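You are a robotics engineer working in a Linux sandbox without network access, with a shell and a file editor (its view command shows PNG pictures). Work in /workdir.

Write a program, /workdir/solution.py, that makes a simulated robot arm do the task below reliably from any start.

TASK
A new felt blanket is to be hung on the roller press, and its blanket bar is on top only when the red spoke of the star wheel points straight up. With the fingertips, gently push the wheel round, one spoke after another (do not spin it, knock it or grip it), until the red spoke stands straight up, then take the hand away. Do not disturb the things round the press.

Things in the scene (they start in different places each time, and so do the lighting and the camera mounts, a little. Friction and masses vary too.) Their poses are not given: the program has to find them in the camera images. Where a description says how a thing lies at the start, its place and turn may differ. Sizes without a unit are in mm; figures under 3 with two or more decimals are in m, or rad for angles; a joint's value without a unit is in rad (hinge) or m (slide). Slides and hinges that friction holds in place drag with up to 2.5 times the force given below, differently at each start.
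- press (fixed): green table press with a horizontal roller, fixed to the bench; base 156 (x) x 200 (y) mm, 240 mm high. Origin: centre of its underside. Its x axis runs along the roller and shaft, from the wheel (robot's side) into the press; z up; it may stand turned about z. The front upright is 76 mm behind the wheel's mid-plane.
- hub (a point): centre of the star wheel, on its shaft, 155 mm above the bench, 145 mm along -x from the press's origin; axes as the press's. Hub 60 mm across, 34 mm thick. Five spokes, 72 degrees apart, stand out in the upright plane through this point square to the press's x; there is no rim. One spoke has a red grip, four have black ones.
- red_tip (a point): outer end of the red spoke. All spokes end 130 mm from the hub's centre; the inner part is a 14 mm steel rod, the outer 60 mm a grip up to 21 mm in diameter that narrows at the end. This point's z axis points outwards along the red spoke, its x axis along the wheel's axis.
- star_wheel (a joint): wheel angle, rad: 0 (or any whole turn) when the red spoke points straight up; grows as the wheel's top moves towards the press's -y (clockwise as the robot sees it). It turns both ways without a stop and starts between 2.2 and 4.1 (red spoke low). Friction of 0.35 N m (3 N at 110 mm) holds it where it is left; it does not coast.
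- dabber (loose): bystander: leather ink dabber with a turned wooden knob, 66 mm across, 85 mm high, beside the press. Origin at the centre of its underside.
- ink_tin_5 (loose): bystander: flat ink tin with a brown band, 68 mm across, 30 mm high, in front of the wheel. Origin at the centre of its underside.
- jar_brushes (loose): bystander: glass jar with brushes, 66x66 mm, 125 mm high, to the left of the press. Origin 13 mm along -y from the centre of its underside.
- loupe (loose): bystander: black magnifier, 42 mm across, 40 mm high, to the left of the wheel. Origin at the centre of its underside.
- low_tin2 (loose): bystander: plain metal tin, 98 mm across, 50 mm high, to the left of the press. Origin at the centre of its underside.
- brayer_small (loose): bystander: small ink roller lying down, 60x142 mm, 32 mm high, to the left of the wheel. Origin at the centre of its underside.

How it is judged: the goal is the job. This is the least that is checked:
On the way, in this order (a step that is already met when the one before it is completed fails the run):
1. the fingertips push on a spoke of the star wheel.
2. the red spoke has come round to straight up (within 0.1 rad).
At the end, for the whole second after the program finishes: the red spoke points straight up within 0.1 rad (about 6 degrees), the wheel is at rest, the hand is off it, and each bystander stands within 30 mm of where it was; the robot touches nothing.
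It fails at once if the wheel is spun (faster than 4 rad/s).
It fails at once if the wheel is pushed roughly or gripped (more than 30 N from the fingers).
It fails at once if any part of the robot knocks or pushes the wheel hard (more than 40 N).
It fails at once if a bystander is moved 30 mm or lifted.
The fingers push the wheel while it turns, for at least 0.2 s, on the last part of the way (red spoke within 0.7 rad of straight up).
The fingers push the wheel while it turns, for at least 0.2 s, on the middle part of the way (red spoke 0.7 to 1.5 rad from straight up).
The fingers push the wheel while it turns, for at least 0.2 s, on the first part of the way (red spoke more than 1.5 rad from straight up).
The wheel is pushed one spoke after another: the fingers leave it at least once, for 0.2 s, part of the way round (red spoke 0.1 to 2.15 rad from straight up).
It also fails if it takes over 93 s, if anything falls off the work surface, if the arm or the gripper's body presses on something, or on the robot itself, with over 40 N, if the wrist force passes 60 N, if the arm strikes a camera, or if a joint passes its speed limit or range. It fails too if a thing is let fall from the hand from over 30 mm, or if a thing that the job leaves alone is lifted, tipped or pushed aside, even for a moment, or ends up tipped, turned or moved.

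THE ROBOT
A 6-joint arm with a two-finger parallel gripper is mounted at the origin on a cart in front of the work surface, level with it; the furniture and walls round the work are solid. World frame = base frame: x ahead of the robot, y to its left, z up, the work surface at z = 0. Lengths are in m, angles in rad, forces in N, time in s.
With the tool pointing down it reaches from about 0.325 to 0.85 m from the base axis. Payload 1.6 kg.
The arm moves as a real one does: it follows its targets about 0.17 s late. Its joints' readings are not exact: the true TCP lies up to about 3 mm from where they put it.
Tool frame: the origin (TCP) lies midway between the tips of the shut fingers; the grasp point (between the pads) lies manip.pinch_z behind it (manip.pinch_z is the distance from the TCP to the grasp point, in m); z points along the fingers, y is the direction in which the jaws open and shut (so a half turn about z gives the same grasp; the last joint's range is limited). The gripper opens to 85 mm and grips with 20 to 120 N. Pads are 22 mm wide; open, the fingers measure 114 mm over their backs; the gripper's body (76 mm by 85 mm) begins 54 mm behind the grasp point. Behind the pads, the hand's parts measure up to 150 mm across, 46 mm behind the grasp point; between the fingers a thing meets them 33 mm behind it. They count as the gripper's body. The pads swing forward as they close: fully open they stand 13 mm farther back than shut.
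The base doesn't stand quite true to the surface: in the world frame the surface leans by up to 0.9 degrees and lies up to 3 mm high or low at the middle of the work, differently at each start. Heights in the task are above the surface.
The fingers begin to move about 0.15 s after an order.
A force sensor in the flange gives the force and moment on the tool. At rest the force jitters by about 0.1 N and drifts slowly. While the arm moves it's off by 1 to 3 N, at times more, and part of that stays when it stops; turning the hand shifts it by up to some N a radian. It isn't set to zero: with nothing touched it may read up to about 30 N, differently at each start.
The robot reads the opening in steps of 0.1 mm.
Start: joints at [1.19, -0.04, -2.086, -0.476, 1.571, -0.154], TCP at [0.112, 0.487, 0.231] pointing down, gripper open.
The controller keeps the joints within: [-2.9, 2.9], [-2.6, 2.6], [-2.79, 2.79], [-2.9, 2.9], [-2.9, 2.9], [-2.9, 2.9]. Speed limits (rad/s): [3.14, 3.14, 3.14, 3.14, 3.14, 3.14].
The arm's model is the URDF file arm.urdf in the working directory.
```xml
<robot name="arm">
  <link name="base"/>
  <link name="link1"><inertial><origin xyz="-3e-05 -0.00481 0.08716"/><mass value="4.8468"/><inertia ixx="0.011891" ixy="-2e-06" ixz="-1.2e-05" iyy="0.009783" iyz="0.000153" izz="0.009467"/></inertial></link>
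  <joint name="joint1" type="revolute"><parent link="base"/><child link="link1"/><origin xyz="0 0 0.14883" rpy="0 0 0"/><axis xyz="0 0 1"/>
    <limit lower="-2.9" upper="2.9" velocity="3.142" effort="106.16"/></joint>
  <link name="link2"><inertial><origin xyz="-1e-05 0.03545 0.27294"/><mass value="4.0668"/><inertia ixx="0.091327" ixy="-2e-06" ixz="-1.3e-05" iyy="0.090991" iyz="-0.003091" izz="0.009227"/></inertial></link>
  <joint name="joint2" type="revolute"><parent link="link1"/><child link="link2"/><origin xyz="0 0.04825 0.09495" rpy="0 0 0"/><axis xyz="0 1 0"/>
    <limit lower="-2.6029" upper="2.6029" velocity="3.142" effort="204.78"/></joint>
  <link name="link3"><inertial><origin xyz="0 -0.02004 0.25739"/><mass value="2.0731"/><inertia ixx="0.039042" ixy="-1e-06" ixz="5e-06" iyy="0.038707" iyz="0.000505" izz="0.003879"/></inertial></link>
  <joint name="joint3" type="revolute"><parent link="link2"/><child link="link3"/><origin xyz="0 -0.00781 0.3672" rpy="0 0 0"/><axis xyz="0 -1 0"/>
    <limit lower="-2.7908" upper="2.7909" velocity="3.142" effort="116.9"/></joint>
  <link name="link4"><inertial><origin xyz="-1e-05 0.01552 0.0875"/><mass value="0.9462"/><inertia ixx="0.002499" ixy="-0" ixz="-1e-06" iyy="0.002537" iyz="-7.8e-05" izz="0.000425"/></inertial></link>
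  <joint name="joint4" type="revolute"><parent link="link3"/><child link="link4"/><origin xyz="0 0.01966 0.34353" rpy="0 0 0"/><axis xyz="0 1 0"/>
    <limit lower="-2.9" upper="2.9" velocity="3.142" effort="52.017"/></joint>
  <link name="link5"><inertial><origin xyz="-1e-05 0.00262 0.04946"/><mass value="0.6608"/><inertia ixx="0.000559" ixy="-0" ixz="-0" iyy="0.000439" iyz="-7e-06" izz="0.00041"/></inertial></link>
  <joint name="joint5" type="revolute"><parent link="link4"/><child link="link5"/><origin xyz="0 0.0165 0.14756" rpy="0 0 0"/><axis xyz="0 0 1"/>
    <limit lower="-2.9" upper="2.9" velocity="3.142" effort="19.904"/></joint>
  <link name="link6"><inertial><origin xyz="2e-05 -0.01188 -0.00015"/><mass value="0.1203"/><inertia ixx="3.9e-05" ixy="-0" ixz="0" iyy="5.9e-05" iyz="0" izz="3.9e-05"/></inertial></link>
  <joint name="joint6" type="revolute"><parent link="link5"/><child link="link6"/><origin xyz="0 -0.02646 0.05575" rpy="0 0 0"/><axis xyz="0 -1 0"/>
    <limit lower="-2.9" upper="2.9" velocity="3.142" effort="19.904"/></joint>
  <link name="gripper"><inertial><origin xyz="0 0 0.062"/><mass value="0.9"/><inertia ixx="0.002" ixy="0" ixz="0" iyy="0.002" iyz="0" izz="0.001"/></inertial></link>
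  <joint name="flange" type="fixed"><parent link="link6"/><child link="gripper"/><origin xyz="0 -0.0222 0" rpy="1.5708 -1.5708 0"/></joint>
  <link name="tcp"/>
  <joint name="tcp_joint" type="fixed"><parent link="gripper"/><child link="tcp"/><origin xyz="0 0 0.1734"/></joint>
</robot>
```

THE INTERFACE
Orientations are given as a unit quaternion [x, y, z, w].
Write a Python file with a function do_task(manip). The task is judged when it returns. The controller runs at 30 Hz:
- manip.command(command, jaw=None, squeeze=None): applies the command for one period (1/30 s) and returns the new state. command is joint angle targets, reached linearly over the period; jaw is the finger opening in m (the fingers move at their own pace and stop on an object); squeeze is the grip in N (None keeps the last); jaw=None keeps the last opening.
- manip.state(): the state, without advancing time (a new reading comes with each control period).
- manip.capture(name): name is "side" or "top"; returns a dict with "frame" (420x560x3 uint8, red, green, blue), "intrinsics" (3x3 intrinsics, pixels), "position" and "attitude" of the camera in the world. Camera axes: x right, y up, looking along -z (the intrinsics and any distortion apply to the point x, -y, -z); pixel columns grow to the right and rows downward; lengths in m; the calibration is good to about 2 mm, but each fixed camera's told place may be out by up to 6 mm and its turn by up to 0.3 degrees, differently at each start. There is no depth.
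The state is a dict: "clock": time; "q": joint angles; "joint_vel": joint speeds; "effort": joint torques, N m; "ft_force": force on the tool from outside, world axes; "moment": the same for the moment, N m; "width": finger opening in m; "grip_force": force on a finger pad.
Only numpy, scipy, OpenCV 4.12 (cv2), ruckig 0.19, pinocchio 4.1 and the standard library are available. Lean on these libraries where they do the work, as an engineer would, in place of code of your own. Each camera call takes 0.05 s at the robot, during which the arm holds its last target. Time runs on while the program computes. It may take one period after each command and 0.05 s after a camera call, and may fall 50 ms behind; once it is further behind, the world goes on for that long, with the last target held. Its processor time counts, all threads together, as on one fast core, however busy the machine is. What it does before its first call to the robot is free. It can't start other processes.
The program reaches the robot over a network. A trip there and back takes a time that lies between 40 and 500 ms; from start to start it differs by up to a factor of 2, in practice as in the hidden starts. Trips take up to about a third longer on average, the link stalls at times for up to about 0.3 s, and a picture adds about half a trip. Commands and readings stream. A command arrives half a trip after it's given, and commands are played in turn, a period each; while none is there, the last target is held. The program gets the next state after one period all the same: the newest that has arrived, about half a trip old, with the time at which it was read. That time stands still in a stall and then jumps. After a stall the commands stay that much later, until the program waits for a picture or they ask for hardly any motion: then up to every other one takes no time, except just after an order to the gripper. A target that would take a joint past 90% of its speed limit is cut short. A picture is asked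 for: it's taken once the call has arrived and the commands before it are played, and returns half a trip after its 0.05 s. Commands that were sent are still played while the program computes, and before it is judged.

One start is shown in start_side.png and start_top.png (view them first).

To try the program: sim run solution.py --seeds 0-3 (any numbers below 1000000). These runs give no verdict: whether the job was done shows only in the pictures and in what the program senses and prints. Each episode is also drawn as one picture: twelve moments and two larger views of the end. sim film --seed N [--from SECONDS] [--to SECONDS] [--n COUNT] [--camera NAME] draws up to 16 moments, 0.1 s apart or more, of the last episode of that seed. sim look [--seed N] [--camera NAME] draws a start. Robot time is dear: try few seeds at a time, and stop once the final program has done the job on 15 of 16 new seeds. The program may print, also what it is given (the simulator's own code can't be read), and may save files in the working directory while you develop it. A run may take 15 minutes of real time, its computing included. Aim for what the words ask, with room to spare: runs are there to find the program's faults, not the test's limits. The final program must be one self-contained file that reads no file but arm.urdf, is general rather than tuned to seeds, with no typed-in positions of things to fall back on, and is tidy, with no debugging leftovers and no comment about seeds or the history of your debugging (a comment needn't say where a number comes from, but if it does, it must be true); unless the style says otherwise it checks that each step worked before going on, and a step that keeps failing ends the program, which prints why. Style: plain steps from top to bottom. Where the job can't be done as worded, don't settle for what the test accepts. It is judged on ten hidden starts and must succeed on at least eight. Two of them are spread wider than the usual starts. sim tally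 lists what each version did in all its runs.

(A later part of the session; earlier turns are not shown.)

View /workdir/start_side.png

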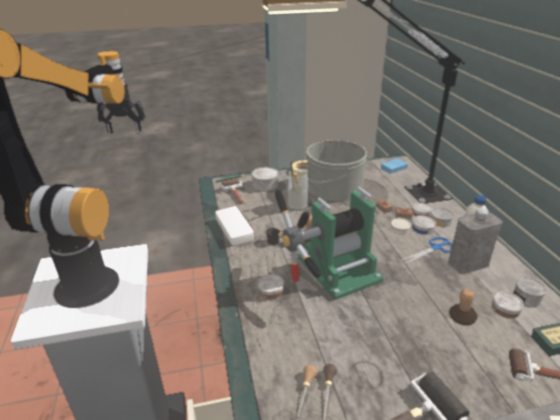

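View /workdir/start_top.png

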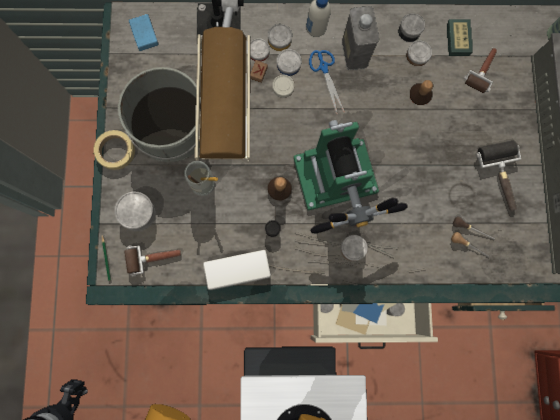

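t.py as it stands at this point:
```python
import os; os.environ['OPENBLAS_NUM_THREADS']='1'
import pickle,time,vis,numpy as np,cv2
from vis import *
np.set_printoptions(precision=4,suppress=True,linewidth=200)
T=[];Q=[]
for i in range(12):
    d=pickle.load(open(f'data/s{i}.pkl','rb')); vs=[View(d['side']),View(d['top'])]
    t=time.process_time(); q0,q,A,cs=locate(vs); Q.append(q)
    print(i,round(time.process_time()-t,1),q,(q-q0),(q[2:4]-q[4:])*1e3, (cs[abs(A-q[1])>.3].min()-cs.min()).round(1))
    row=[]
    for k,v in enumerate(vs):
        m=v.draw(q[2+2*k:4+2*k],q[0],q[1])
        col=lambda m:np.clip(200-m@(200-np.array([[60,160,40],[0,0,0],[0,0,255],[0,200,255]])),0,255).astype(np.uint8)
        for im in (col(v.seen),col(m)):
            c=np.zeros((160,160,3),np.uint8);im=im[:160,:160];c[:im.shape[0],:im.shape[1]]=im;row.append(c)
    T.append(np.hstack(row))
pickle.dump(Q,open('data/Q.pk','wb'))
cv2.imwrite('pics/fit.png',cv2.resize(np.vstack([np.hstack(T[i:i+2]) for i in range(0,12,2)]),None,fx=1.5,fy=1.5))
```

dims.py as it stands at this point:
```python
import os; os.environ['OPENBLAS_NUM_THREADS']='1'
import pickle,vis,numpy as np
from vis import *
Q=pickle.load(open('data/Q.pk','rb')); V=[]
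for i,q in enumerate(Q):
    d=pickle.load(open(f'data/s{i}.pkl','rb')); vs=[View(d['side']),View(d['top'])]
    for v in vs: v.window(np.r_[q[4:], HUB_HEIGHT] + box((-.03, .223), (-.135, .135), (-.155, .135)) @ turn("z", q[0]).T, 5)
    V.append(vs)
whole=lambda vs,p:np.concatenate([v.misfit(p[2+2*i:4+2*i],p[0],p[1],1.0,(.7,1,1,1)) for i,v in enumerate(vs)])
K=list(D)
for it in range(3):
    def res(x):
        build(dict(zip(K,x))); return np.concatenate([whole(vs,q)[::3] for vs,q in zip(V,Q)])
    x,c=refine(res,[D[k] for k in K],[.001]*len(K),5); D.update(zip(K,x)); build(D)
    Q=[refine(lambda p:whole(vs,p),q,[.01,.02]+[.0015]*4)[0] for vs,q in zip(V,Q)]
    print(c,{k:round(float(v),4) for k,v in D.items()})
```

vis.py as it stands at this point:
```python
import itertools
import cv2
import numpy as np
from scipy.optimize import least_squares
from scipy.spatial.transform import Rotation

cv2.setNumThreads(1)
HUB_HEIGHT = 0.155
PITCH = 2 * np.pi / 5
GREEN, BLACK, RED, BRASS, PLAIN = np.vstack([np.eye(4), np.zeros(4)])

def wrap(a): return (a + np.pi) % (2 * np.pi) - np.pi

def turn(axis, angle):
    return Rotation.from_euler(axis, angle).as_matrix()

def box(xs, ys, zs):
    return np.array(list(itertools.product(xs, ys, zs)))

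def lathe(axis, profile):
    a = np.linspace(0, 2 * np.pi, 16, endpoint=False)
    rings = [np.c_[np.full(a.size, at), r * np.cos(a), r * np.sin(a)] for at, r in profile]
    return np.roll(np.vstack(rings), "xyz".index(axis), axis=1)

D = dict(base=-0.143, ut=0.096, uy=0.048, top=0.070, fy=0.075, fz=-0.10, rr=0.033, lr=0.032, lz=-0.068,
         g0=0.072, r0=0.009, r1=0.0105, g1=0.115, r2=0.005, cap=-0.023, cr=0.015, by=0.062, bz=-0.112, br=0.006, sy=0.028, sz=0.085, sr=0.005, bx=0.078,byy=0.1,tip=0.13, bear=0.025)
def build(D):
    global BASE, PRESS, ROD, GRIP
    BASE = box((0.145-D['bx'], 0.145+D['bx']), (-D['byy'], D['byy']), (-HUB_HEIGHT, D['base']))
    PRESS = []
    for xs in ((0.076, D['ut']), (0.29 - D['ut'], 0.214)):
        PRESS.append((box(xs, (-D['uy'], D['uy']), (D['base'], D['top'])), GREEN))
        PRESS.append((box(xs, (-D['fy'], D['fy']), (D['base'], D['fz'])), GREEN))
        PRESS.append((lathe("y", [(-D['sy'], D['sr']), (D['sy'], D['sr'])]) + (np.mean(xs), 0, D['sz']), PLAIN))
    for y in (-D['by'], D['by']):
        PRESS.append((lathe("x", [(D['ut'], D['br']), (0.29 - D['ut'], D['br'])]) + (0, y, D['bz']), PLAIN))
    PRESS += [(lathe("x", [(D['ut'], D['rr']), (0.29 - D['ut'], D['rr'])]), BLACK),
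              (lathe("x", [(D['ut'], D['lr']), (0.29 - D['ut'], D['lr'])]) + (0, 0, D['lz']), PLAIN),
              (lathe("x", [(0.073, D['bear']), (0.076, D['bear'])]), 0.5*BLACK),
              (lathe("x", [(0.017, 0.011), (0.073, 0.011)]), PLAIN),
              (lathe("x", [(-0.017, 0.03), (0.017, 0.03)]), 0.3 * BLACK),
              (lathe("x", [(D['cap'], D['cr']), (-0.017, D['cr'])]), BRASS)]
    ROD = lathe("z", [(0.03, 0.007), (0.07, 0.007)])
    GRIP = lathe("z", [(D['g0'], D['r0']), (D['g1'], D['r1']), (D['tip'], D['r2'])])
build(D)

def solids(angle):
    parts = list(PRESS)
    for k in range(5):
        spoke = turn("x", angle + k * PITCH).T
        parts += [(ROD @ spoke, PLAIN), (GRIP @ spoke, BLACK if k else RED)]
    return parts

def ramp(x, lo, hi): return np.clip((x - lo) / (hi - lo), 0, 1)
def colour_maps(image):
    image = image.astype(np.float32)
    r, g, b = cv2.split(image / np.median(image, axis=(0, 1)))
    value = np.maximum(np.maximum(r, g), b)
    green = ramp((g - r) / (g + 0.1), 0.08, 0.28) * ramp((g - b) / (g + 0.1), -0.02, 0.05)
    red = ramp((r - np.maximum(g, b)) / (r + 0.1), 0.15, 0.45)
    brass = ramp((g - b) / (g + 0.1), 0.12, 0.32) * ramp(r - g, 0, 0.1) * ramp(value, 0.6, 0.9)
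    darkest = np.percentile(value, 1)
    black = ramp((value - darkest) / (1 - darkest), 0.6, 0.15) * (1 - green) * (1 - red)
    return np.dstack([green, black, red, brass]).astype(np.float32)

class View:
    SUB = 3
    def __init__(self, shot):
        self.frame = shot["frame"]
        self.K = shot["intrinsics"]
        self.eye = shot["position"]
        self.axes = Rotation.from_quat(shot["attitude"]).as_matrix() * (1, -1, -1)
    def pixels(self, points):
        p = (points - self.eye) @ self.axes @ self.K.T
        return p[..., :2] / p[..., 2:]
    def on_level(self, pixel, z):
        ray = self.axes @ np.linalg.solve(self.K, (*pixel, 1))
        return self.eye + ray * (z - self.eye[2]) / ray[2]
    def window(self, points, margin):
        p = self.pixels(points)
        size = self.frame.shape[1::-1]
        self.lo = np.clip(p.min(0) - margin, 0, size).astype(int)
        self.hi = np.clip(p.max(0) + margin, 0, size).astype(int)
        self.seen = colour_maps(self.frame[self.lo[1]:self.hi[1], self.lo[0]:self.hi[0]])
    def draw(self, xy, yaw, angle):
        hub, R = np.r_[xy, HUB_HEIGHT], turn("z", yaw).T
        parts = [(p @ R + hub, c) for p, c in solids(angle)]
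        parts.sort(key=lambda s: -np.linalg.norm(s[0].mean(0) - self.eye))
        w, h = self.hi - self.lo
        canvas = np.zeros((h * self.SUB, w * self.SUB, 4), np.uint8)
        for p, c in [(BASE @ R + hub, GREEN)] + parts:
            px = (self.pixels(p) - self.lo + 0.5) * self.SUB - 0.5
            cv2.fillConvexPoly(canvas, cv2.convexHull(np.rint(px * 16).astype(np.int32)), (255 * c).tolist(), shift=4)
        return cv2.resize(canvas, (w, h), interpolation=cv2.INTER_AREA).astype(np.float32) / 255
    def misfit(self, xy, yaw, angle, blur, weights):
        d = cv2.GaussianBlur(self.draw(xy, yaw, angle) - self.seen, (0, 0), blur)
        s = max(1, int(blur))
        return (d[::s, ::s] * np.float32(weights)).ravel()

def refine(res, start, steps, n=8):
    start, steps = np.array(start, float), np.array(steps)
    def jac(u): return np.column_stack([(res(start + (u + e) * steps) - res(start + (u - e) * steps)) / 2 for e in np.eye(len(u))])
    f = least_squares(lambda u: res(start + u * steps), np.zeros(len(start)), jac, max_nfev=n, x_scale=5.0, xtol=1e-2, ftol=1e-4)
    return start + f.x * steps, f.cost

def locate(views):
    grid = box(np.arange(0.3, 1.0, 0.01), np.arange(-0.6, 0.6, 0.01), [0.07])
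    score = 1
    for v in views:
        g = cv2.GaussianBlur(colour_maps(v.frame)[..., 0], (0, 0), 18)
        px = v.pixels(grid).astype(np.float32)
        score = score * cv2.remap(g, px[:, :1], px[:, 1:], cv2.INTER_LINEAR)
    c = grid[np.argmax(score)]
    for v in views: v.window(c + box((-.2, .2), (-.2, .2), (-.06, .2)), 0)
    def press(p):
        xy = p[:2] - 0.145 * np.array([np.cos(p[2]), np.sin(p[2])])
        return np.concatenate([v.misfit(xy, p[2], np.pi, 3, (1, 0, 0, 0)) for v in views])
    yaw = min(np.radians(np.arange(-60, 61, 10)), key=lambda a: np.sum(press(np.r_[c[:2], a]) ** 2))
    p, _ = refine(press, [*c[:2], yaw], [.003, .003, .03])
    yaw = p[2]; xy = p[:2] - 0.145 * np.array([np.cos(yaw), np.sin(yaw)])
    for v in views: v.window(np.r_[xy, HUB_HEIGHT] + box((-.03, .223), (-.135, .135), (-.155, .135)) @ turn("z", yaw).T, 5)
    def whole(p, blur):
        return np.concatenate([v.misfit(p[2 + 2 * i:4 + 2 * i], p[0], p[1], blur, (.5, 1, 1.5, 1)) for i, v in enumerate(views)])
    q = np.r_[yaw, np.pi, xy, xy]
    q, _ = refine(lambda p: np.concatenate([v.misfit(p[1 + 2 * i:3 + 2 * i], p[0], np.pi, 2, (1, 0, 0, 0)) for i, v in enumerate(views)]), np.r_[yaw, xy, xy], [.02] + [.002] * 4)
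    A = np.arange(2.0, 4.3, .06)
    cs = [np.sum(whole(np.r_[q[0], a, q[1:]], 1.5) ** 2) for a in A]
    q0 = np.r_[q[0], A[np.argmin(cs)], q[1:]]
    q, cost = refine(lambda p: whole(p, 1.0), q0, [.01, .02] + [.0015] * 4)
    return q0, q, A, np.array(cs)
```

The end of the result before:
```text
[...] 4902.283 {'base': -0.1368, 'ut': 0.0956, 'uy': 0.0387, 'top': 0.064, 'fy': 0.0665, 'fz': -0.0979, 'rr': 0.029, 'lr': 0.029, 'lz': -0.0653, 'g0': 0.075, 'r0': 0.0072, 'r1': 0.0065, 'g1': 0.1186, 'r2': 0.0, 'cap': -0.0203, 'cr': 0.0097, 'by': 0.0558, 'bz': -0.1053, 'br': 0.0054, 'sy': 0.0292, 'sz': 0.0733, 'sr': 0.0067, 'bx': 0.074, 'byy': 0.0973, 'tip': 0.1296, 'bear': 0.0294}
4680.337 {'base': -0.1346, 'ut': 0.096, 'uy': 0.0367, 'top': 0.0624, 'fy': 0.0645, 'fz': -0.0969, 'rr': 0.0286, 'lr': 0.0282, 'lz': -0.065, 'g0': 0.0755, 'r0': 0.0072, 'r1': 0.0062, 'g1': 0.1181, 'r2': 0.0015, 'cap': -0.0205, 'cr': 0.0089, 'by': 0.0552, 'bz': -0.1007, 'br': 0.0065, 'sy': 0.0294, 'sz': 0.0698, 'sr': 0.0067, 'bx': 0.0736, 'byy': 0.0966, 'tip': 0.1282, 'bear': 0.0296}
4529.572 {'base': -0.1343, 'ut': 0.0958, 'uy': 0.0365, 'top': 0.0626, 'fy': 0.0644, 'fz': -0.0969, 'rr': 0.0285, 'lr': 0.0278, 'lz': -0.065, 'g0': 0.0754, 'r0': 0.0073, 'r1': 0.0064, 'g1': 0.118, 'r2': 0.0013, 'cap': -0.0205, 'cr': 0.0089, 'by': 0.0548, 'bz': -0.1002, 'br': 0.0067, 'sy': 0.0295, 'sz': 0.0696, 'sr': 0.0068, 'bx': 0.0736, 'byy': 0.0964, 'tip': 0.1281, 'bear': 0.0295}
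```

```bash
cd /workdir; python3 - <<'E'
s=open('vis.py').read()
s=s.replace('''        parts = [(p @ R + hub, c) for p, c in solids(angle)]
        parts.sort(key=lambda s: -np.linalg.norm(s[0].mean(0) - self.eye))
''','''        eye = R @ (self.eye - hub)
        def distance(part):
            away = part[0].mean(0) - eye
            return round(abs(away[0]), 5), away @ away
        parts = sorted(solids(angle), key=distance, reverse=True)
''').replace("[(BASE @ R + hub, GREEN)]","[(BASE, GREEN)]").replace("self.pixels(p) - self.lo + 0.5","self.pixels(p @ R + hub) - self.lo + 0.5")
s=s.replace("uy=0.048, top=0.070, fy=0.075","uy=0.042, top=0.066, fy=0.07").replace("sz=0.085","sz=0.078")
a=s.index('    for v in views: v.window(c')
s=s[:a]+'''    for v in views: v.window(c + box((-.2, .2), (-.2, .2), (-.07, .2)), 0)
    def slide(v, yaw):
        xy = c[:2] - 0.145 * np.array([np.cos(yaw), np.sin(yaw)])
        model, pad = v.draw(xy, yaw, np.pi)[..., 0], 30
        seen = cv2.copyMakeBorder(v.seen[..., 0], *[pad] * 4, cv2.BORDER_CONSTANT)
        cost, _, at, _ = cv2.minMaxLoc(cv2.matchTemplate(seen, np.ascontiguousarray(model), cv2.TM_SQDIFF))
        return cost, v.on_level(v.pixels(np.r_[xy, HUB_HEIGHT]) + at - pad, HUB_HEIGHT)[:2]
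    yaw = min(np.radians(np.arange(-60, 61, 3)), key=lambda a: sum(slide(v, a)[0] for v in views))
    xys = [slide(v, yaw)[1] for v in views]
    for v, xy in zip(views, xys): v.window(np.r_[xy, HUB_HEIGHT] + box((-.03, .223), (-.135, .135), (-.155, .135)) @ turn("z", yaw).T, 5)
    def whole(p, blur):
        return np.concatenate([v.misfit(p[2 + 2 * i:4 + 2 * i], p[0], p[1], blur, (.5, 1, 1.5, 1)) for i, v in enumerate(views)])
    q = np.r_[yaw, xys[0], xys[1]]
    A = np.arange(2.0, 4.3, .06)
    cs = [np.sum(whole(np.r_[q[0], a, q[1:]], 2) ** 2) for a in A]
    q0 = np.r_[q[0], A[np.argmin(cs)], q[1:]]
    q, cost = refine(lambda p: whole(p, 2.0), q0, [.02, .04] + [.002] * 4, 4)
    q, cost = refine(lambda p: whole(p, 1.0), q, [.01, .02] + [.0015] * 4, 5)
    return q0, q, A, np.array(cs)
'''
open('vis.py','w').write(s)
E
python3 t.py; python3 dims.py
```

```text
0 3.3 [ 0.0047  3.743   0.4838 -0.2477  0.4887 -0.2497] [ 0.0047  0.003  -0.0013 -0.0049  0.0004 -0.0023] [-4.8656  1.9771] 161.5
1 3.7 [ 0.4233  2.8011  0.5514 -0.2617  0.5447 -0.2497] [ 0.0044  0.0211 -0.0038 -0.0006  0.0006 -0.0022] [  6.724  -12.0265] 150.1
2 3.5 [ 0.1205  3.3493  0.5151 -0.2015  0.5165 -0.2063] [ 0.0158 -0.0307 -0.0009 -0.0072  0.0022 -0.0052] [-1.3705  4.7831] 148.3
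3 3.2 [-0.0676  2.3768  0.5405 -0.1909  0.5392 -0.191 ] [ 0.0371  0.0168  0.0004 -0.0167 -0.001  -0.0014] [1.3139 0.1092] 90.0
4 3.7 [-0.2722  3.3414  0.5441 -0.0942  0.5379 -0.0951] [ 0.0419  0.0214 -0.0014 -0.0302  0.0002  0.0015] [6.2116 0.9131] 91.6
5 4.0 [-0.3582  2.3173  0.5027 -0.2088  0.5009 -0.2083] [ 0.0083 -0.0427  0.0005 -0.0224  0.0013  0.0038] [ 1.7539 -0.4918] 107.6
6 3.6 [ 0.3314  4.0636  0.5256 -0.2243  0.5236 -0.2365] [-0.0351 -0.0364 -0.0027  0.002  -0.0015  0.0044] [ 1.9715 12.2524] 141.1
7 3.1 [ 0.0178  2.7774  0.4622 -0.0576  0.4665 -0.063 ] [ 0.0178 -0.0026  0.0023 -0.0266  0.0001  0.0009] [-4.2942  5.3839] 67.9
8 3.1 [ 0.523   3.8417  0.5181 -0.1518  0.5159 -0.1472] [-0.0006 -0.0183 -0.0013 -0.0043 -0.0001  0.0002] [ 2.1907 -4.5925] 102.7
9 3.8 [ 0.3485  3.5611  0.4615 -0.1995  0.472  -0.202 ] [-0.018   0.0011 -0.0002 -0.0025  0.0007  0.0023] [-10.434    2.5285] 139.8
10 3.3 [-0.1373  3.1713  0.4774 -0.2402  0.4763 -0.2483] [ 0.0198 -0.0287  0.0038 -0.0192  0.0017  0.0019] [1.0814 8.1711] 76.1
11 3.6 [ 0.0898  2.4776  0.493  -0.091   0.4828 -0.1006] [ 0.0375 -0.0024  0.0043 -0.0182  0.0015  0.0025] [10.2073  9.6228] 71.7
1945.4316 {'base': -0.1447, 'ut': 0.0942, 'uy': 0.0398, 'top': 0.0589, 'fy': 0.0698, 'fz': -0.0935, 'rr': 0.0287, 'lr': 0.0255, 'lz': -0.0711, 'g0': 0.0742, 'r0': 0.0086, 'r1': 0.0091, 'g1': 0.1162, 'r2': 0.0049, 'cap': -0.0215, 'cr': 0.012, 'by': 0.0547, 'bz': -0.1027, 'br': 0.0071, 'sy': 0.0238, 'sz': 0.072, 'sr': 0.0065, 'bx': 0.0753, 'byy': 0.0983, 'tip': 0.1271, 'bear': 0.0296}
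1905.3467 {'base': -0.1444, 'ut': 0.0941, 'uy': 0.0395, 'top': 0.0587, 'fy': 0.0694, 'fz': -0.0934, 'rr': 0.0285, 'lr': 0.0252, 'lz': -0.0706, 'g0': 0.074, 'r0': 0.0086, 'r1': 0.0092, 'g1': 0.1161, 'r2': 0.0048, 'cap': -0.0217, 'cr': 0.0119, 'by': 0.0546, 'bz': -0.1009, 'br': 0.0072, 'sy': 0.0232, 'sz': 0.072, 'sr': 0.0067, 'bx': 0.0753, 'byy': 0.0979, 'tip': 0.127, 'bear': 0.0293}
1898.6146 {'base': -0.1433, 'ut': 0.0942, 'uy': 0.0393, 'top': 0.0585, 'fy': 0.0688, 'fz': -0.0932, 'rr': 0.0285, 'lr': 0.0251, 'lz': -0.0702, 'g0': 0.074, 'r0': 0.0086, 'r1': 0.009, 'g1': 0.117, 'r2': 0.0047, 'cap': -0.0217, 'cr': 0.0119, 'by': 0.0546, 'bz': -0.1001, 'br': 0.0072, 'sy': 0.0229, 'sz': 0.0719, 'sr': 0.0067, 'bx': 0.0752, 'byy': 0.0976, 'tip': 0.127, 'bear': 0.0292}
```

```bash
cd /workdir; cat > solution.py <<'E'
"""Turn the press's star wheel, a spoke at a time, until its red spoke is up.

The press and the wheel's angle are found by fitting a drawn model to both camera
pictures. The shut fingers, held level along the wheel's axis, reach in behind a spoke,
push it round with their sides and draw out. The cameras check each push.

Wheel frame: origin at the hub, axes as the press's. Angles turn about its x, from straight up.
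"""
import itertools

import cv2
import numpy as np
import pinocchio as pin
from ruckig import InputParameter, Ruckig, Trajectory
from scipy.optimize import least_squares
from scipy.spatial.transform import Rotation

PERIOD = 1 / 30
LAST_PUSH_TIME = 75.0       # no push is begun after this, s
MAX_FAILURES = 3

HUB_HEIGHT = 0.155
HUB_TO_PRESS = 0.145
PITCH = 2 * np.pi / 5       # from one spoke to the next
UPRIGHT = 0.035             # the red spoke counts as up within this angle
WORST_MISS = 0.2            # a push that misses its aim by more than this angle has failed

JAW = 0.002                 # all but shut, so that the pads don't press on each other
PUSH_RADIUS = 0.100         # the middle of a grip
PARK_RADIUS = 0.220         # the hand waits above the wheel
DEPTH_IN = 0.016            # TCP past the wheel's mid-plane: the pads meet the spoke
DEPTH_OUT = -0.045
TOUCH = 0.0215              # TCP to spoke axis in contact: half a pad and half a grip
GAP = 0.22                  # angle kept from the spoke on the way in and out
FREE_SPEED, NEAR_SPEED = 0.15, 0.05     # m/s
ENTRY_FORCE, PUSH_FORCE = 10.0, 22.0    # the hand stops at these, N


class Stop(Exception):
    """The job can't go on."""


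def turn(axis, angle):
    return Rotation.from_euler(axis, angle).as_matrix()


# ---------------------------------------------------------------- the model

GREEN, BLACK, RED, BRASS, PLAIN = np.vstack([np.eye(4), np.zeros(4)])


def box(xs, ys, zs):
    return np.array(list(itertools.product(xs, ys, zs)))


def lathe(axis, *profile):
    """Points of a round solid, from (place along the axis, radius) pairs."""
    a = np.linspace(0, 2 * np.pi, 16, endpoint=False)
    rings = [np.c_[np.full(a.size, at), r * np.cos(a), r * np.sin(a)] for at, r in profile]
    return np.roll(np.vstack(rings), "xyz".index(axis), axis=1)


# Convex solids in the wheel frame, sized as they appear in the colour maps.
BASE_PLATE = box((0.070, 0.220), (-0.098, 0.098), (-HUB_HEIGHT, -0.143))
FIXED_PARTS = [
    (lathe("x", (-0.022, 0.012), (-0.017, 0.012)), BRASS),                      # hub cap
    (lathe("x", (-0.017, 0.030), (0.017, 0.030)), 0.3 * BLACK),                 # hub
    (lathe("x", (0.017, 0.011), (0.073, 0.011)), PLAIN),                        # shaft
    (lathe("x", (0.073, 0.029), (0.076, 0.029)), 0.5 * BLACK),                  # bearing
    (lathe("x", (0.094, 0.029), (0.196, 0.029)), BLACK),                        # upper roller
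    (lathe("x", (0.094, 0.025), (0.196, 0.025)) + (0, 0, -0.070), PLAIN),       # lower roller
    *[(lathe("x", (0.094, 0.007), (0.196, 0.007)) + (0, y, -0.100), PLAIN)      # tie bars
      for y in (-0.055, 0.055)],
    *[(solid + (x, 0, 0), colour) for x in (0.085, 0.205) for solid, colour in (
        (box((-0.009, 0.009), (-0.039, 0.039), (-0.143, 0.059)), GREEN),        # uprights
        (box((-0.009, 0.009), (-0.069, 0.069), (-0.143, -0.093)), GREEN),       # their feet
        (lathe("y", (-0.023, 0.007), (0.023, 0.007)) + (0, 0, 0.072), PLAIN))], # screw handles
]
ROD = lathe("z", (0.030, 0.007), (0.070, 0.007))
GRIP = lathe("z", (0.074, 0.0086), (0.117, 0.009), (0.127, 0.0047))
WHOLE_PRESS = box((-0.03, 0.223), (-0.135, 0.135), (-HUB_HEIGHT, 0.135))

# Generous outline of the hand and wrist, in the tool frame.
HAND_OUTLINE = np.vstack([box((-0.02, 0.02), (-0.025, 0.025), [0.008]),
                          box((-0.055, 0.055), (-0.075, 0.075), (-0.30, -0.06))])


def wheel_parts(angle):
    parts = []
    for k in range(5):
        spoke = turn("x", angle + k * PITCH).T
        parts += [(ROD @ spoke, PLAIN), (GRIP @ spoke, BLACK if k else RED)]
    return parts


# ---------------------------------------------------------------- seeing

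def ramp(x, zero, one):
    return np.clip((x - zero) / (one - zero), 0, 1)


def colour_maps(image):
    """How green, black, red and brassy each pixel is (0 to 1), against the median colour."""
    r, g, b = cv2.split((image / np.median(image, axis=(0, 1))).astype(np.float32))
    value = np.maximum(np.maximum(r, g), b)
    darkest = np.percentile(value, 1)
    green = ramp((g - r) / (g + 0.1), 0.08, 0.28) * ramp((g - b) / (g + 0.1), -0.02, 0.05)
    red = ramp((r - np.maximum(g, b)) / (r + 0.1), 0.15, 0.45)
    brass = ramp((g - b) / (g + 0.1), 0.12, 0.32) * ramp(r - g, 0, 0.1) * ramp(value, 0.6, 0.9)
    black = ramp((value - darkest) / (1 - darkest), 0.6, 0.15) * (1 - green) * (1 - red)
    return np.dstack([green, black, red, brass]).astype(np.float32)


class View:
    """One camera picture, and the model drawn as that camera sees it."""
    OVERSAMPLE = 3
    WEIGHTS = np.float32([0.5, 1.0, 1.5, 1.0])

    def __init__(self, shot):
        self.frame = shot["frame"]
        self.intrinsics = shot["intrinsics"]
        self.eye = shot["position"]
        self.axes = Rotation.from_quat(shot["attitude"]).as_matrix() * (1, -1, -1)

    def pixels(self, points):
        p = (points - self.eye) @ self.axes @ self.intrinsics.T
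        return p[..., :2] / p[..., 2:]

    def at_hub_height(self, pixel):
        ray = self.axes @ np.linalg.solve(self.intrinsics, (*pixel, 1))
        return (self.eye + ray * (HUB_HEIGHT - self.eye[2]) / ray[2])[:2]

    def crop(self, points, hidden_by=None):
        """Work on the part of the picture round `points`, less what a convex solid hides."""
        pixels, size = self.pixels(points), self.frame.shape[1::-1]
        self.corner = np.clip(pixels.min(0) - 5, 0, size).astype(int)
        right, bottom = np.clip(pixels.max(0) + 5, 0, size).astype(int)
        self.seen = colour_maps(self.frame[self.corner[1]:bottom, self.corner[0]:right])
        self.visible = np.ones((*self.seen.shape[:2], 1), np.float32)
        if hidden_by is not None:
            outline = cv2.convexHull((self.pixels(hidden_by) - self.corner).astype(np.int32))
            cv2.fillConvexPoly(self.visible, outline, 0)

    def draw(self, xy, yaw, angle):
        """The colour maps that the model gives with its hub at `xy`."""
        hub, to_world = np.r_[xy, HUB_HEIGHT], turn("z", yaw).T
        eye = to_world @ (self.eye - hub)

        def distance(part):     # the parts lie in layers along the shaft
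            away = part[0].mean(0) - eye
            return round(abs(away[0]), 5), away @ away

        far_to_near = sorted(FIXED_PARTS + wheel_parts(angle), key=distance, reverse=True)
        height, width = self.seen.shape[:2]
        canvas = np.zeros((height * self.OVERSAMPLE, width * self.OVERSAMPLE, 4), np.uint8)
        for solid, colour in [(BASE_PLATE, GREEN)] + far_to_near:
            p = (self.pixels(solid @ to_world + hub) - self.corner + 0.5) * self.OVERSAMPLE - 0.5
            outline = cv2.convexHull(np.rint(p * 16).astype(np.int32))
            cv2.fillConvexPoly(canvas, outline, (255 * colour).tolist(), shift=4)
        return cv2.resize(canvas, (width, height), interpolation=cv2.INTER_AREA) / np.float32(255)

    def misfit(self, xy, yaw, angle, blur):
        error = (self.draw(xy, yaw, angle) - self.seen) * self.visible * self.WEIGHTS
        return cv2.GaussianBlur(error, (0, 0), blur)[::blur, ::blur].ravel()

    def slide_press(self, centre, yaw, reach=30):
        """Slide the green of the model over the picture; give the least misfit and the hub's xy."""
        xy = centre[:2] - HUB_TO_PRESS * np.array([np.cos(yaw), np.sin(yaw)])
        model = self.draw(xy, yaw, np.pi)[..., 0].copy()
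        costs = cv2.matchTemplate(np.pad(self.seen[..., 0], reach), model, cv2.TM_SQDIFF)
        cost, _, shift, _ = cv2.minMaxLoc(costs)
        return cost, self.at_hub_height(self.pixels(np.r_[xy, HUB_HEIGHT]) + shift - reach)

    def grip_match(self, xy, yaw, angle):
        """The share of the model's grips, of those in view, that is black or red in the picture."""
        grips = self.draw(xy, yaw, angle)[..., 1:3]
        others = np.minimum(grips, self.draw(xy, yaw, angle + PITCH / 2)[..., 1:3])
        grips = (grips - others) * self.visible
        return np.sum(grips * self.seen[..., 1:3]) / max(grips.sum(), 1.0)


def refine(misfit, start, steps):
    """Least squares, with differences wide enough to span the pixel grid."""
    start, steps = np.array(start), np.array(steps)

    def residual(u):
        return misfit(start + u * steps).astype(float)

    def jacobian(u):
        return np.column_stack([(residual(u + e) - residual(u - e)) / 2 for e in np.eye(u.size)])

    fit = least_squares(residual, np.zeros(start.size), jacobian, x_scale=3.0, max_nfev=5)
    return start + fit.x * steps


def take_pictures(manip):
    return [View(manip.capture(name)) for name in ("side", "top")]


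class Press:
    """The press's pose. Each camera has its own hub position, which takes up its mounting error."""

    def __init__(self, views):
        # Roughly: the place over the bench that is greenest in both pictures.
        places = box(np.arange(0.3, 1.0, 0.01), np.arange(-0.6, 0.6, 0.01), [0.07])
        score = 1.0
        for view in views:
            green = cv2.GaussianBlur(colour_maps(view.frame)[..., 0], (0, 0), 18)
            p = view.pixels(places).astype(np.float32)
            score = score * cv2.remap(green, p[:, :1], p[:, 1:], cv2.INTER_LINEAR)
        centre = places[np.argmax(score)]

        # Closer: the best match of the green body.
        for view in views:
            view.crop(centre + box((-0.2, 0.2), (-0.2, 0.2), (-0.07, 0.2)))
        self.yaw = min(np.radians(np.arange(-75, 76, 3)),
                       key=lambda yaw: sum(view.slide_press(centre, yaw)[0] for view in views))
        self.xys = np.array([view.slide_press(centre, self.yaw)[1] for view in views])

        # Finely: the whole model, wheel and all.
        self.crop(views)
        fit = np.r_[self.search_angle(views), self.yaw, self.xys.ravel()]
        for blur in (2, 1):
            fit = refine(lambda p: self.misfit(views, p[0], blur, p[1], p[2:].reshape(2, 2)),
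                         fit, blur * np.array([0.02, 0.01] + [0.0012] * 4))
        self.yaw, self.xys = fit[1], fit[2:].reshape(2, 2)

        # The hub is the point at hub height nearest to both lines of sight.
        rows, values = [], []
        for view, xy in zip(views, self.xys):
            ray = np.r_[xy, HUB_HEIGHT] - view.eye
            across = (np.eye(3) - np.outer(ray, ray) / (ray @ ray))[:, :2]
            rows.append(across)
            values.append(across @ xy)
        xy = np.linalg.lstsq(np.vstack(rows), np.concatenate(values), rcond=None)[0]
        self.hub = np.r_[xy, HUB_HEIGHT]
        self.views_agree = np.linalg.norm(self.xys[0] - self.xys[1]) < 0.04

    def crop(self, views, hidden_by=None):
        for view, xy in zip(views, self.xys):
            view.crop(WHOLE_PRESS @ turn("z", self.yaw).T + (*xy, HUB_HEIGHT), hidden_by)

    @staticmethod
    def misfit(views, angle, blur, yaw, xys):
        return np.concatenate([view.misfit(xy, yaw, angle, blur) for view, xy in zip(views, xys)])

    def search_angle(self, views):
        return min(np.linspace(-np.pi, np.pi, 90, endpoint=False),
                   key=lambda a: np.sum(self.misfit(views, a, 2, self.yaw, self.xys) ** 2))

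    def read_angle(self, views, hidden_by=None):
        """The wheel's angle, or None if the pictures don't bear it out."""
        self.crop(views, hidden_by)
        angle, = refine(lambda p: self.misfit(views, p[0], 1, self.yaw, self.xys),
                        [self.search_angle(views)], [0.02])
        match = max(view.grip_match(xy, self.yaw, angle) for view, xy in zip(views, self.xys))
        return (angle + np.pi) % (2 * np.pi) - np.pi if match > 0.5 else None


def find_press(manip):
    for _ in range(MAX_FAILURES):
        views = take_pictures(manip)
        press = Press(views)
        angle = press.read_angle(views)
        if press.views_agree and angle is not None:
            return press, angle
    raise Stop("the press and its wheel can't be found in the pictures")


def look_at_wheel(manip, press, hand):
    for _ in range(MAX_FAILURES):
        angle = press.read_angle(take_pictures(manip), hand.outline())
        if angle is not None:
            return angle
    raise Stop("the wheel's angle can't be read from the pictures")


# ---------------------------------------------------------------- moving

def progress(length, speed, acceleration):
    """The share of a smooth rest-to-rest move that is done after each period."""
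    if length < 1e-6:
        return [1.0]
    request, trajectory = InputParameter(1), Trajectory(1)
    request.current_position, request.target_position = [0.0], [length]
    request.max_velocity, request.max_acceleration = [speed], [acceleration]
    request.max_jerk = [6 * acceleration]
    Ruckig(1).calculate(request, trajectory)
    times = np.linspace(0, trajectory.duration, int(trajectory.duration / PERIOD) + 2)[1:]
    return [trajectory.at_time(t)[0][0] / length for t in times]


class Hand:
    """The shut fingers, level and pointing along the wheel's axis, with the jaws along a spoke.

    A place is (depth, side, radius, angle): the TCP's x, y, z in the wheel frame turned by angle.
    """
    PARK = (DEPTH_OUT, 0.0, PARK_RADIUS, 0.0)
    TOOL_AXES = np.array([[0, 0, 1], [1, 0, 0], [0, 1, 0]], float)
    POSTURE = np.array([0.0, 0.0, -2.0, np.pi - 2.0, -np.pi / 2, 0.0])     # wrist hanging down
    WRIST_PITCH = np.array([0, 1, -1, 1, 0, 0])

    def __init__(self, manip, press):
        self.manip = manip
        self.model = pin.buildModelFromUrdf("arm.urdf")
        self.data = self.model.createData()
        self.tcp = self.model.getFrameId("tcp")
        self.wheel = pin.SE3(turn("z", press.yaw), press.hub)
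        self.q = np.array(manip.state()["q"])
        self.place = None

    def tool_pose(self, q):
        pin.framesForwardKinematics(self.model, self.data, q)
        return self.data.oMf[self.tcp].copy()

    def outline(self):
        pose = self.tool_pose(self.q)
        return HAND_OUTLINE @ pose.rotation.T + pose.translation

    def solve(self, place, q):
        """Joints for a place. Keeping joint 5 upright carries the wrist through its singularity."""
        spoke = turn("x", place[3])
        goal = self.wheel * pin.SE3(spoke @ self.TOOL_AXES, spoke @ place[:3])
        for _ in range(100):
            error = np.r_[pin.log6(self.tool_pose(q).actInv(goal)).vector,
                          np.pi - self.WRIST_PITCH @ q]
            if np.abs(error).max() < 2e-5:
                if np.all(np.abs(q) < self.model.upperPositionLimit - 0.05):
                    return q
                break
            jacobian = pin.computeFrameJacobian(self.model, self.data, q, self.tcp)
            step = np.linalg.lstsq(np.vstack([jacobian, self.WRIST_PITCH]), error, rcond=None)[0]
            q = q + step / max(1.0, np.abs(step).max() / 0.2)
        raise Stop("the wheel is out of the arm's reach")

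    def send(self, q):
        self.q = q
        return self.manip.command(q, jaw=JAW, squeeze=20)

    def hold(self, seconds):
        for _ in range(round(seconds / PERIOD)):
            self.send(self.q)

    def settle(self):
        """Wait until the readings show the arm at rest on its target."""
        for _ in range(round(3.0 / PERIOD)):
            state = self.send(self.q)
            if np.abs(state["q"] - self.q).max() < 0.01 and np.abs(state["joint_vel"]).max() < 0.02:
                return state
        raise Stop("the arm doesn't reach its target")

    def come_to_wheel(self):
        """Level the hand where it is, away from the press, then swing round high over the bench."""
        parked = self.solve(self.PARK, self.POSTURE)
        for goal in (np.r_[self.q[0], parked[1:]], parked):
            start = self.q
            for share in progress(np.abs(goal - start).max(), 1.0, 1.5):
                self.send(start + share * (goal - start))
        self.place = np.array(self.PARK)
        if self.settle()["width"] > JAW + 0.004:
            raise Stop("the fingers don't shut")

    def move(self, place, speed, force_limit=None):
        """Go to a place; False if the hand stopped short because the force grew by the limit."""
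        start, change = self.place, np.array(place) - self.place
        rest_force = self.settle()["ft_force"] if force_limit else None
        length = np.linalg.norm(change * (1, 1, 1, PUSH_RADIUS))
        for share in progress(length, speed, 3 * speed):
            self.place = start + share * change
            state = self.send(self.solve(self.place, self.q))
            if force_limit and np.linalg.norm(state["ft_force"] - rest_force) > force_limit:
                return False
        return True

    def push_spoke(self, start, end):
        """Push the spoke that is at angle `start` round to `end` and park; False if it resisted."""
        way = np.sign(end - start)
        side, behind = way * TOUCH, start - way * GAP
        self.move((DEPTH_OUT, side, PUSH_RADIUS, behind), FREE_SPEED)
        free = self.move((DEPTH_IN, side, PUSH_RADIUS, behind), NEAR_SPEED, ENTRY_FORCE)
        if free:
            free = self.move((DEPTH_IN, side, PUSH_RADIUS, end), NEAR_SPEED, PUSH_FORCE)
            if free:
                self.hold(0.4)
            self.move(self.place - (0, 0, 0, way * GAP), NEAR_SPEED)
        self.move((DEPTH_OUT, *self.place[1:]), FREE_SPEED)
        self.move(self.PARK, FREE_SPEED)
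        self.settle()
        return free


# ---------------------------------------------------------------- the job

def turn_red_spoke_up(manip):
    started = manip.state()["clock"]

    # 1. Find the press and the wheel's angle.
    press, angle = find_press(manip)
    print(f"hub at {press.hub.round(3)}, press turned {press.yaw:.2f}, red spoke at {angle:.3f}")

    # 2. Bring the shut fingers to wait above the wheel.
    hand = Hand(manip, press)
    hand.come_to_wheel()

    # 3. Push spoke after spoke, the shorter way round. Every push leaves its spoke at the
    #    same station, one pitch past the top, so each one's miss corrects the aim of the next.
    way = -np.sign(angle)
    station = way * PITCH
    aim_offset, failures = 0.0, 0
    while abs(angle) > UPRIGHT:
        if manip.state()["clock"] - started > LAST_PUSH_TIME:
            raise Stop(f"time is up, with the red spoke at {angle:.3f}")
        to_go = (-way * angle + 0.35) % (2 * np.pi) - 0.35      # a small overshoot is pushed back
        later_pushes = max(0, (to_go - 0.25) // PITCH)          # a short push joins the next
        push = way * (to_go - later_pushes * PITCH)
        free = hand.push_spoke(station - push + aim_offset, station + aim_offset)

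        # 4. With the hand away, see how far the wheel went.
        expected, angle = angle + push, look_at_wheel(manip, press, hand)
        miss = (angle - expected + PITCH / 2) % PITCH - PITCH / 2
        print(f"pushed by {push:.3f}, missed by {miss:.3f}, red spoke at {angle:.3f}")
        if free and abs(miss) < WORST_MISS:
            aim_offset -= miss
        else:
            failures += 1
            reason = "the wheel doesn't follow the fingers" if free else "the force is too high"
            if failures == MAX_FAILURES:
                raise Stop(reason)
            print(f"trying again: {reason}")

    print("done: the red spoke is up and the hand is away")


def do_task(manip):
    try:
        turn_red_spoke_up(manip)
    except Stop as reason:
        print(f"stopped: {reason}")
E
cat > t2.py <<'E'
import os; os.environ['OPENBLAS_NUM_THREADS']='1'
import pickle,time,numpy as np,types
from solution import *
np.set_printoptions(precision=3,suppress=True,linewidth=200)
for i in range(12):
    d=pickle.load(open(f'data/s{i}.pkl','rb')); vs=[View(d['side']),View(d['top'])]
    t=time.process_time(); p=Press(vs); a=p.read_angle(vs)
    print(i,round(time.process_time()-t,1),p.hub,round(p.yaw,3),round(a%(2*np.pi),3),(p.xys[0]-p.xys[1])*1e3,np.array([v.grip_match(xy,p.yaw,a) for v,xy in zip(vs,p.xys)]),np.array([v.grip_match(xy,p.yaw,a+.3) for v,xy in zip(vs,p.xys)]))
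class M:
    def __init__(s): s.q=np.array([1.19,-0.04,-2.086,-0.476,1.571,-0.154]); s.L=[s.q]
    def state(s): return dict(q=s.q,joint_vel=np.zeros(6),ft_force=np.zeros(3),width=0.002,clock=0)
    def command(s,q,**k): s.q=q; s.L.append(q); return s.state()
for x,y,yaw in [(.5,-.15,.1),(.43,0,0),(.43,-.05,-.5),(.43,-.3,.75),(.58,-.3,-.55),(.58,0,.75),(.43,0,.75),(.43,-.3,-.55)]:
  for w in (1,-1):
    m=M(); h=Hand(m,types.SimpleNamespace(yaw=yaw,hub=np.array([x,y,.155])))
    try:
        h.come_to_wheel(); n=len(m.L); h.push_spoke(-w*.25,w*PITCH)
    except Stop as e: print(x,y,yaw,e); continue
    L=np.array(m.L); P=[];W=[]
    for q in L: P.append(h.tool_pose(q).translation); W.append(h.data.oMi[6].translation.copy())
    P=np.array(P);W=np.array(W)
    print(x,y,yaw,w,'t',n/30,(len(L)-n)/30,L[n:].min(0),L[n:].max(0),'v',(abs(np.diff(L[n:],axis=0)).max()*30).round(2),'rw',np.hypot(*W[:,:2].T).min().round(3))
    if (x,w)==(.5,1): print(np.c_[P,W][:n:15])
E
python3 t2.py
```

```text
0 7.2 [ 0.486 -0.249  0.155] 0.005 3.746 [-4.699 -0.772] [0.868 0.92 ] [0.346 0.411]
1 7.4 [ 0.549 -0.254  0.155] 0.417 2.793 [  7.229 -14.302] [0.844 0.949] [0.098 0.54 ]
2 6.9 [ 0.516 -0.205  0.155] 0.122 3.346 [-1.493  2.02 ] [0.776 0.84 ] [0.288 0.445]
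3 6.1 [ 0.54  -0.192  0.155] -0.069 2.374 [ 0.886 -2.288] [0.774 0.884] [0.403 0.41 ]
4 7.1 [ 0.541 -0.096  0.155] -0.272 3.336 [ 5.248 -2.694] [0.637 0.926] [0.423 0.409]
5 7.1 [ 0.502 -0.209  0.155] -0.363 2.312 [ 0.956 -3.024] [0.807 0.889] [0.437 0.409]
6 6.7 [ 0.524 -0.233  0.155] 0.327 4.062 [2.921 9.833] [0.85  0.961] [0.168 0.524]
7 5.6 [ 0.464 -0.062  0.155] 0.017 2.776 [-4.652  1.691] [0.787 0.883] [0.415 0.39 ]
8 6.4 [ 0.517 -0.149  0.155] 0.521 3.841 [ 2.856 -6.424] [0.811 0.931] [0.161 0.477]
9 6.6 [ 0.467 -0.201  0.155] 0.347 3.56 [-10.187   0.614] [0.801 0.869] [0.361 0.523]
10 6.8 [ 0.477 -0.247  0.155] -0.135 3.17 [0.578 4.589] [0.485 0.909] [0.289 0.445]
11 6.1 [ 0.488 -0.099  0.155] 0.089 2.476 [10.299  7.059] [0.729 0.861] [0.27  0.378]
0.5 -0.15 0.1 1 t 8.033333333333333 11.1 [-1.032 -0.218 -2.24   0.997 -2.703  1.101] [-0.605  0.285 -1.814  1.49  -2.276  2.827] v 0.95 rw 0.277
[[ 0.113  0.487  0.232  0.113  0.487  0.427]
 [ 0.136  0.467  0.227  0.115  0.485  0.421]
 [ 0.209  0.402  0.245  0.123  0.475  0.405]
 [ 0.274  0.363  0.308  0.127  0.461  0.393]
 [ 0.307  0.376  0.387  0.125  0.448  0.386]
 [ 0.3    0.433  0.447  0.116  0.434  0.38 ]
 [ 0.248  0.505  0.467  0.1    0.418  0.374]
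 [ 0.156  0.556  0.447  0.077  0.395  0.369]
 [ 0.039  0.554  0.406  0.051  0.362  0.367]
 [-0.068  0.497  0.378  0.026  0.325  0.372]
 [-0.097  0.471  0.375  0.019  0.313  0.375]
 [-0.035  0.479  0.375  0.059  0.308  0.375]
 [ 0.174  0.448  0.375  0.185  0.253  0.375]
 [ 0.366  0.312  0.375  0.283  0.135  0.375]
 [ 0.47   0.101  0.375  0.313 -0.016  0.375]
 [ 0.469 -0.104  0.375  0.278 -0.145  0.375]
 [ 0.455 -0.154  0.375  0.261 -0.174  0.375]]
0.5 -0.15 0.1 -1 t 8.033333333333333 11.1 [-1.013 -0.249 -2.274  0.945 -2.683  0.314] [-0.541  0.201 -1.814  1.49  -2.212  2.041] v 0.95 rw 0.27
0.43 0 0 1 t 7.066666666666666 11.1 [-0.891 -0.573 -2.44   0.958 -2.462  1.101] [-0.055 -0.144 -2.068  1.646 -1.625  2.827] v 0.95 rw 0.189
0.43 0 0 -1 t 7.066666666666666 11.1 [-0.829 -0.573 -2.44   0.958 -2.4    0.314] [ 0.052 -0.144 -2.068  1.646 -1.518  2.041] v 0.95 rw 0.189
0.43 -0.05 -0.5 1 t 5.6 11.1 [-0.514 -0.565 -2.481  0.986 -1.585  1.101] [ 0.241 -0.02  -1.989  1.565 -0.83   2.827] v 0.95 rw 0.181
0.43 -0.05 -0.5 -1 t 5.6 11.1 [-0.394 -0.52  -2.445  0.949 -1.465  0.314] [ 0.284  0.08  -1.989  1.565 -0.787  2.041] v 0.95 rw 0.188
0.43 -0.3 0.75 the wheel is out of the arm's reach
0.43 -0.3 0.75 the wheel is out of the arm's reach
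0.58 -0.3 -0.55 1 t 6.8 11.1 [-0.834  0.1   -1.879  1.039 -1.855  1.101] [-0.459  0.401 -1.559  1.481 -1.48   2.827] v 0.95 rw 0.411
0.58 -0.3 -0.55 -1 t 6.8 11.1 [-0.795  0.101 -1.865  1.053 -1.816  0.314] [-0.419  0.445 -1.559  1.481 -1.44   2.041] v 0.95 rw 0.411
0.58 0 0.75 the wheel is out of the arm's reach
0.58 0 0.75 the wheel is out of the arm's reach
0.43 0 0.75 the wheel is out of the arm's reach
0.43 0 0.75 the wheel is out of the arm's reach
0.43 -0.3 -0.55 1 t 7.466666666666667 11.1 [-1.236 -0.267 -2.229  0.957 -2.257  1.101] [-0.687  0.135 -1.894  1.513 -1.708  2.827] v 0.95 rw 0.283
0.43 -0.3 -0.55 -1 t 7.466666666666667 11.1 [-1.19  -0.268 -2.244  0.95  -2.211  0.314] [-0.611  0.092 -1.894  1.513 -1.631  2.041] v 0.95 rw 0.283
```

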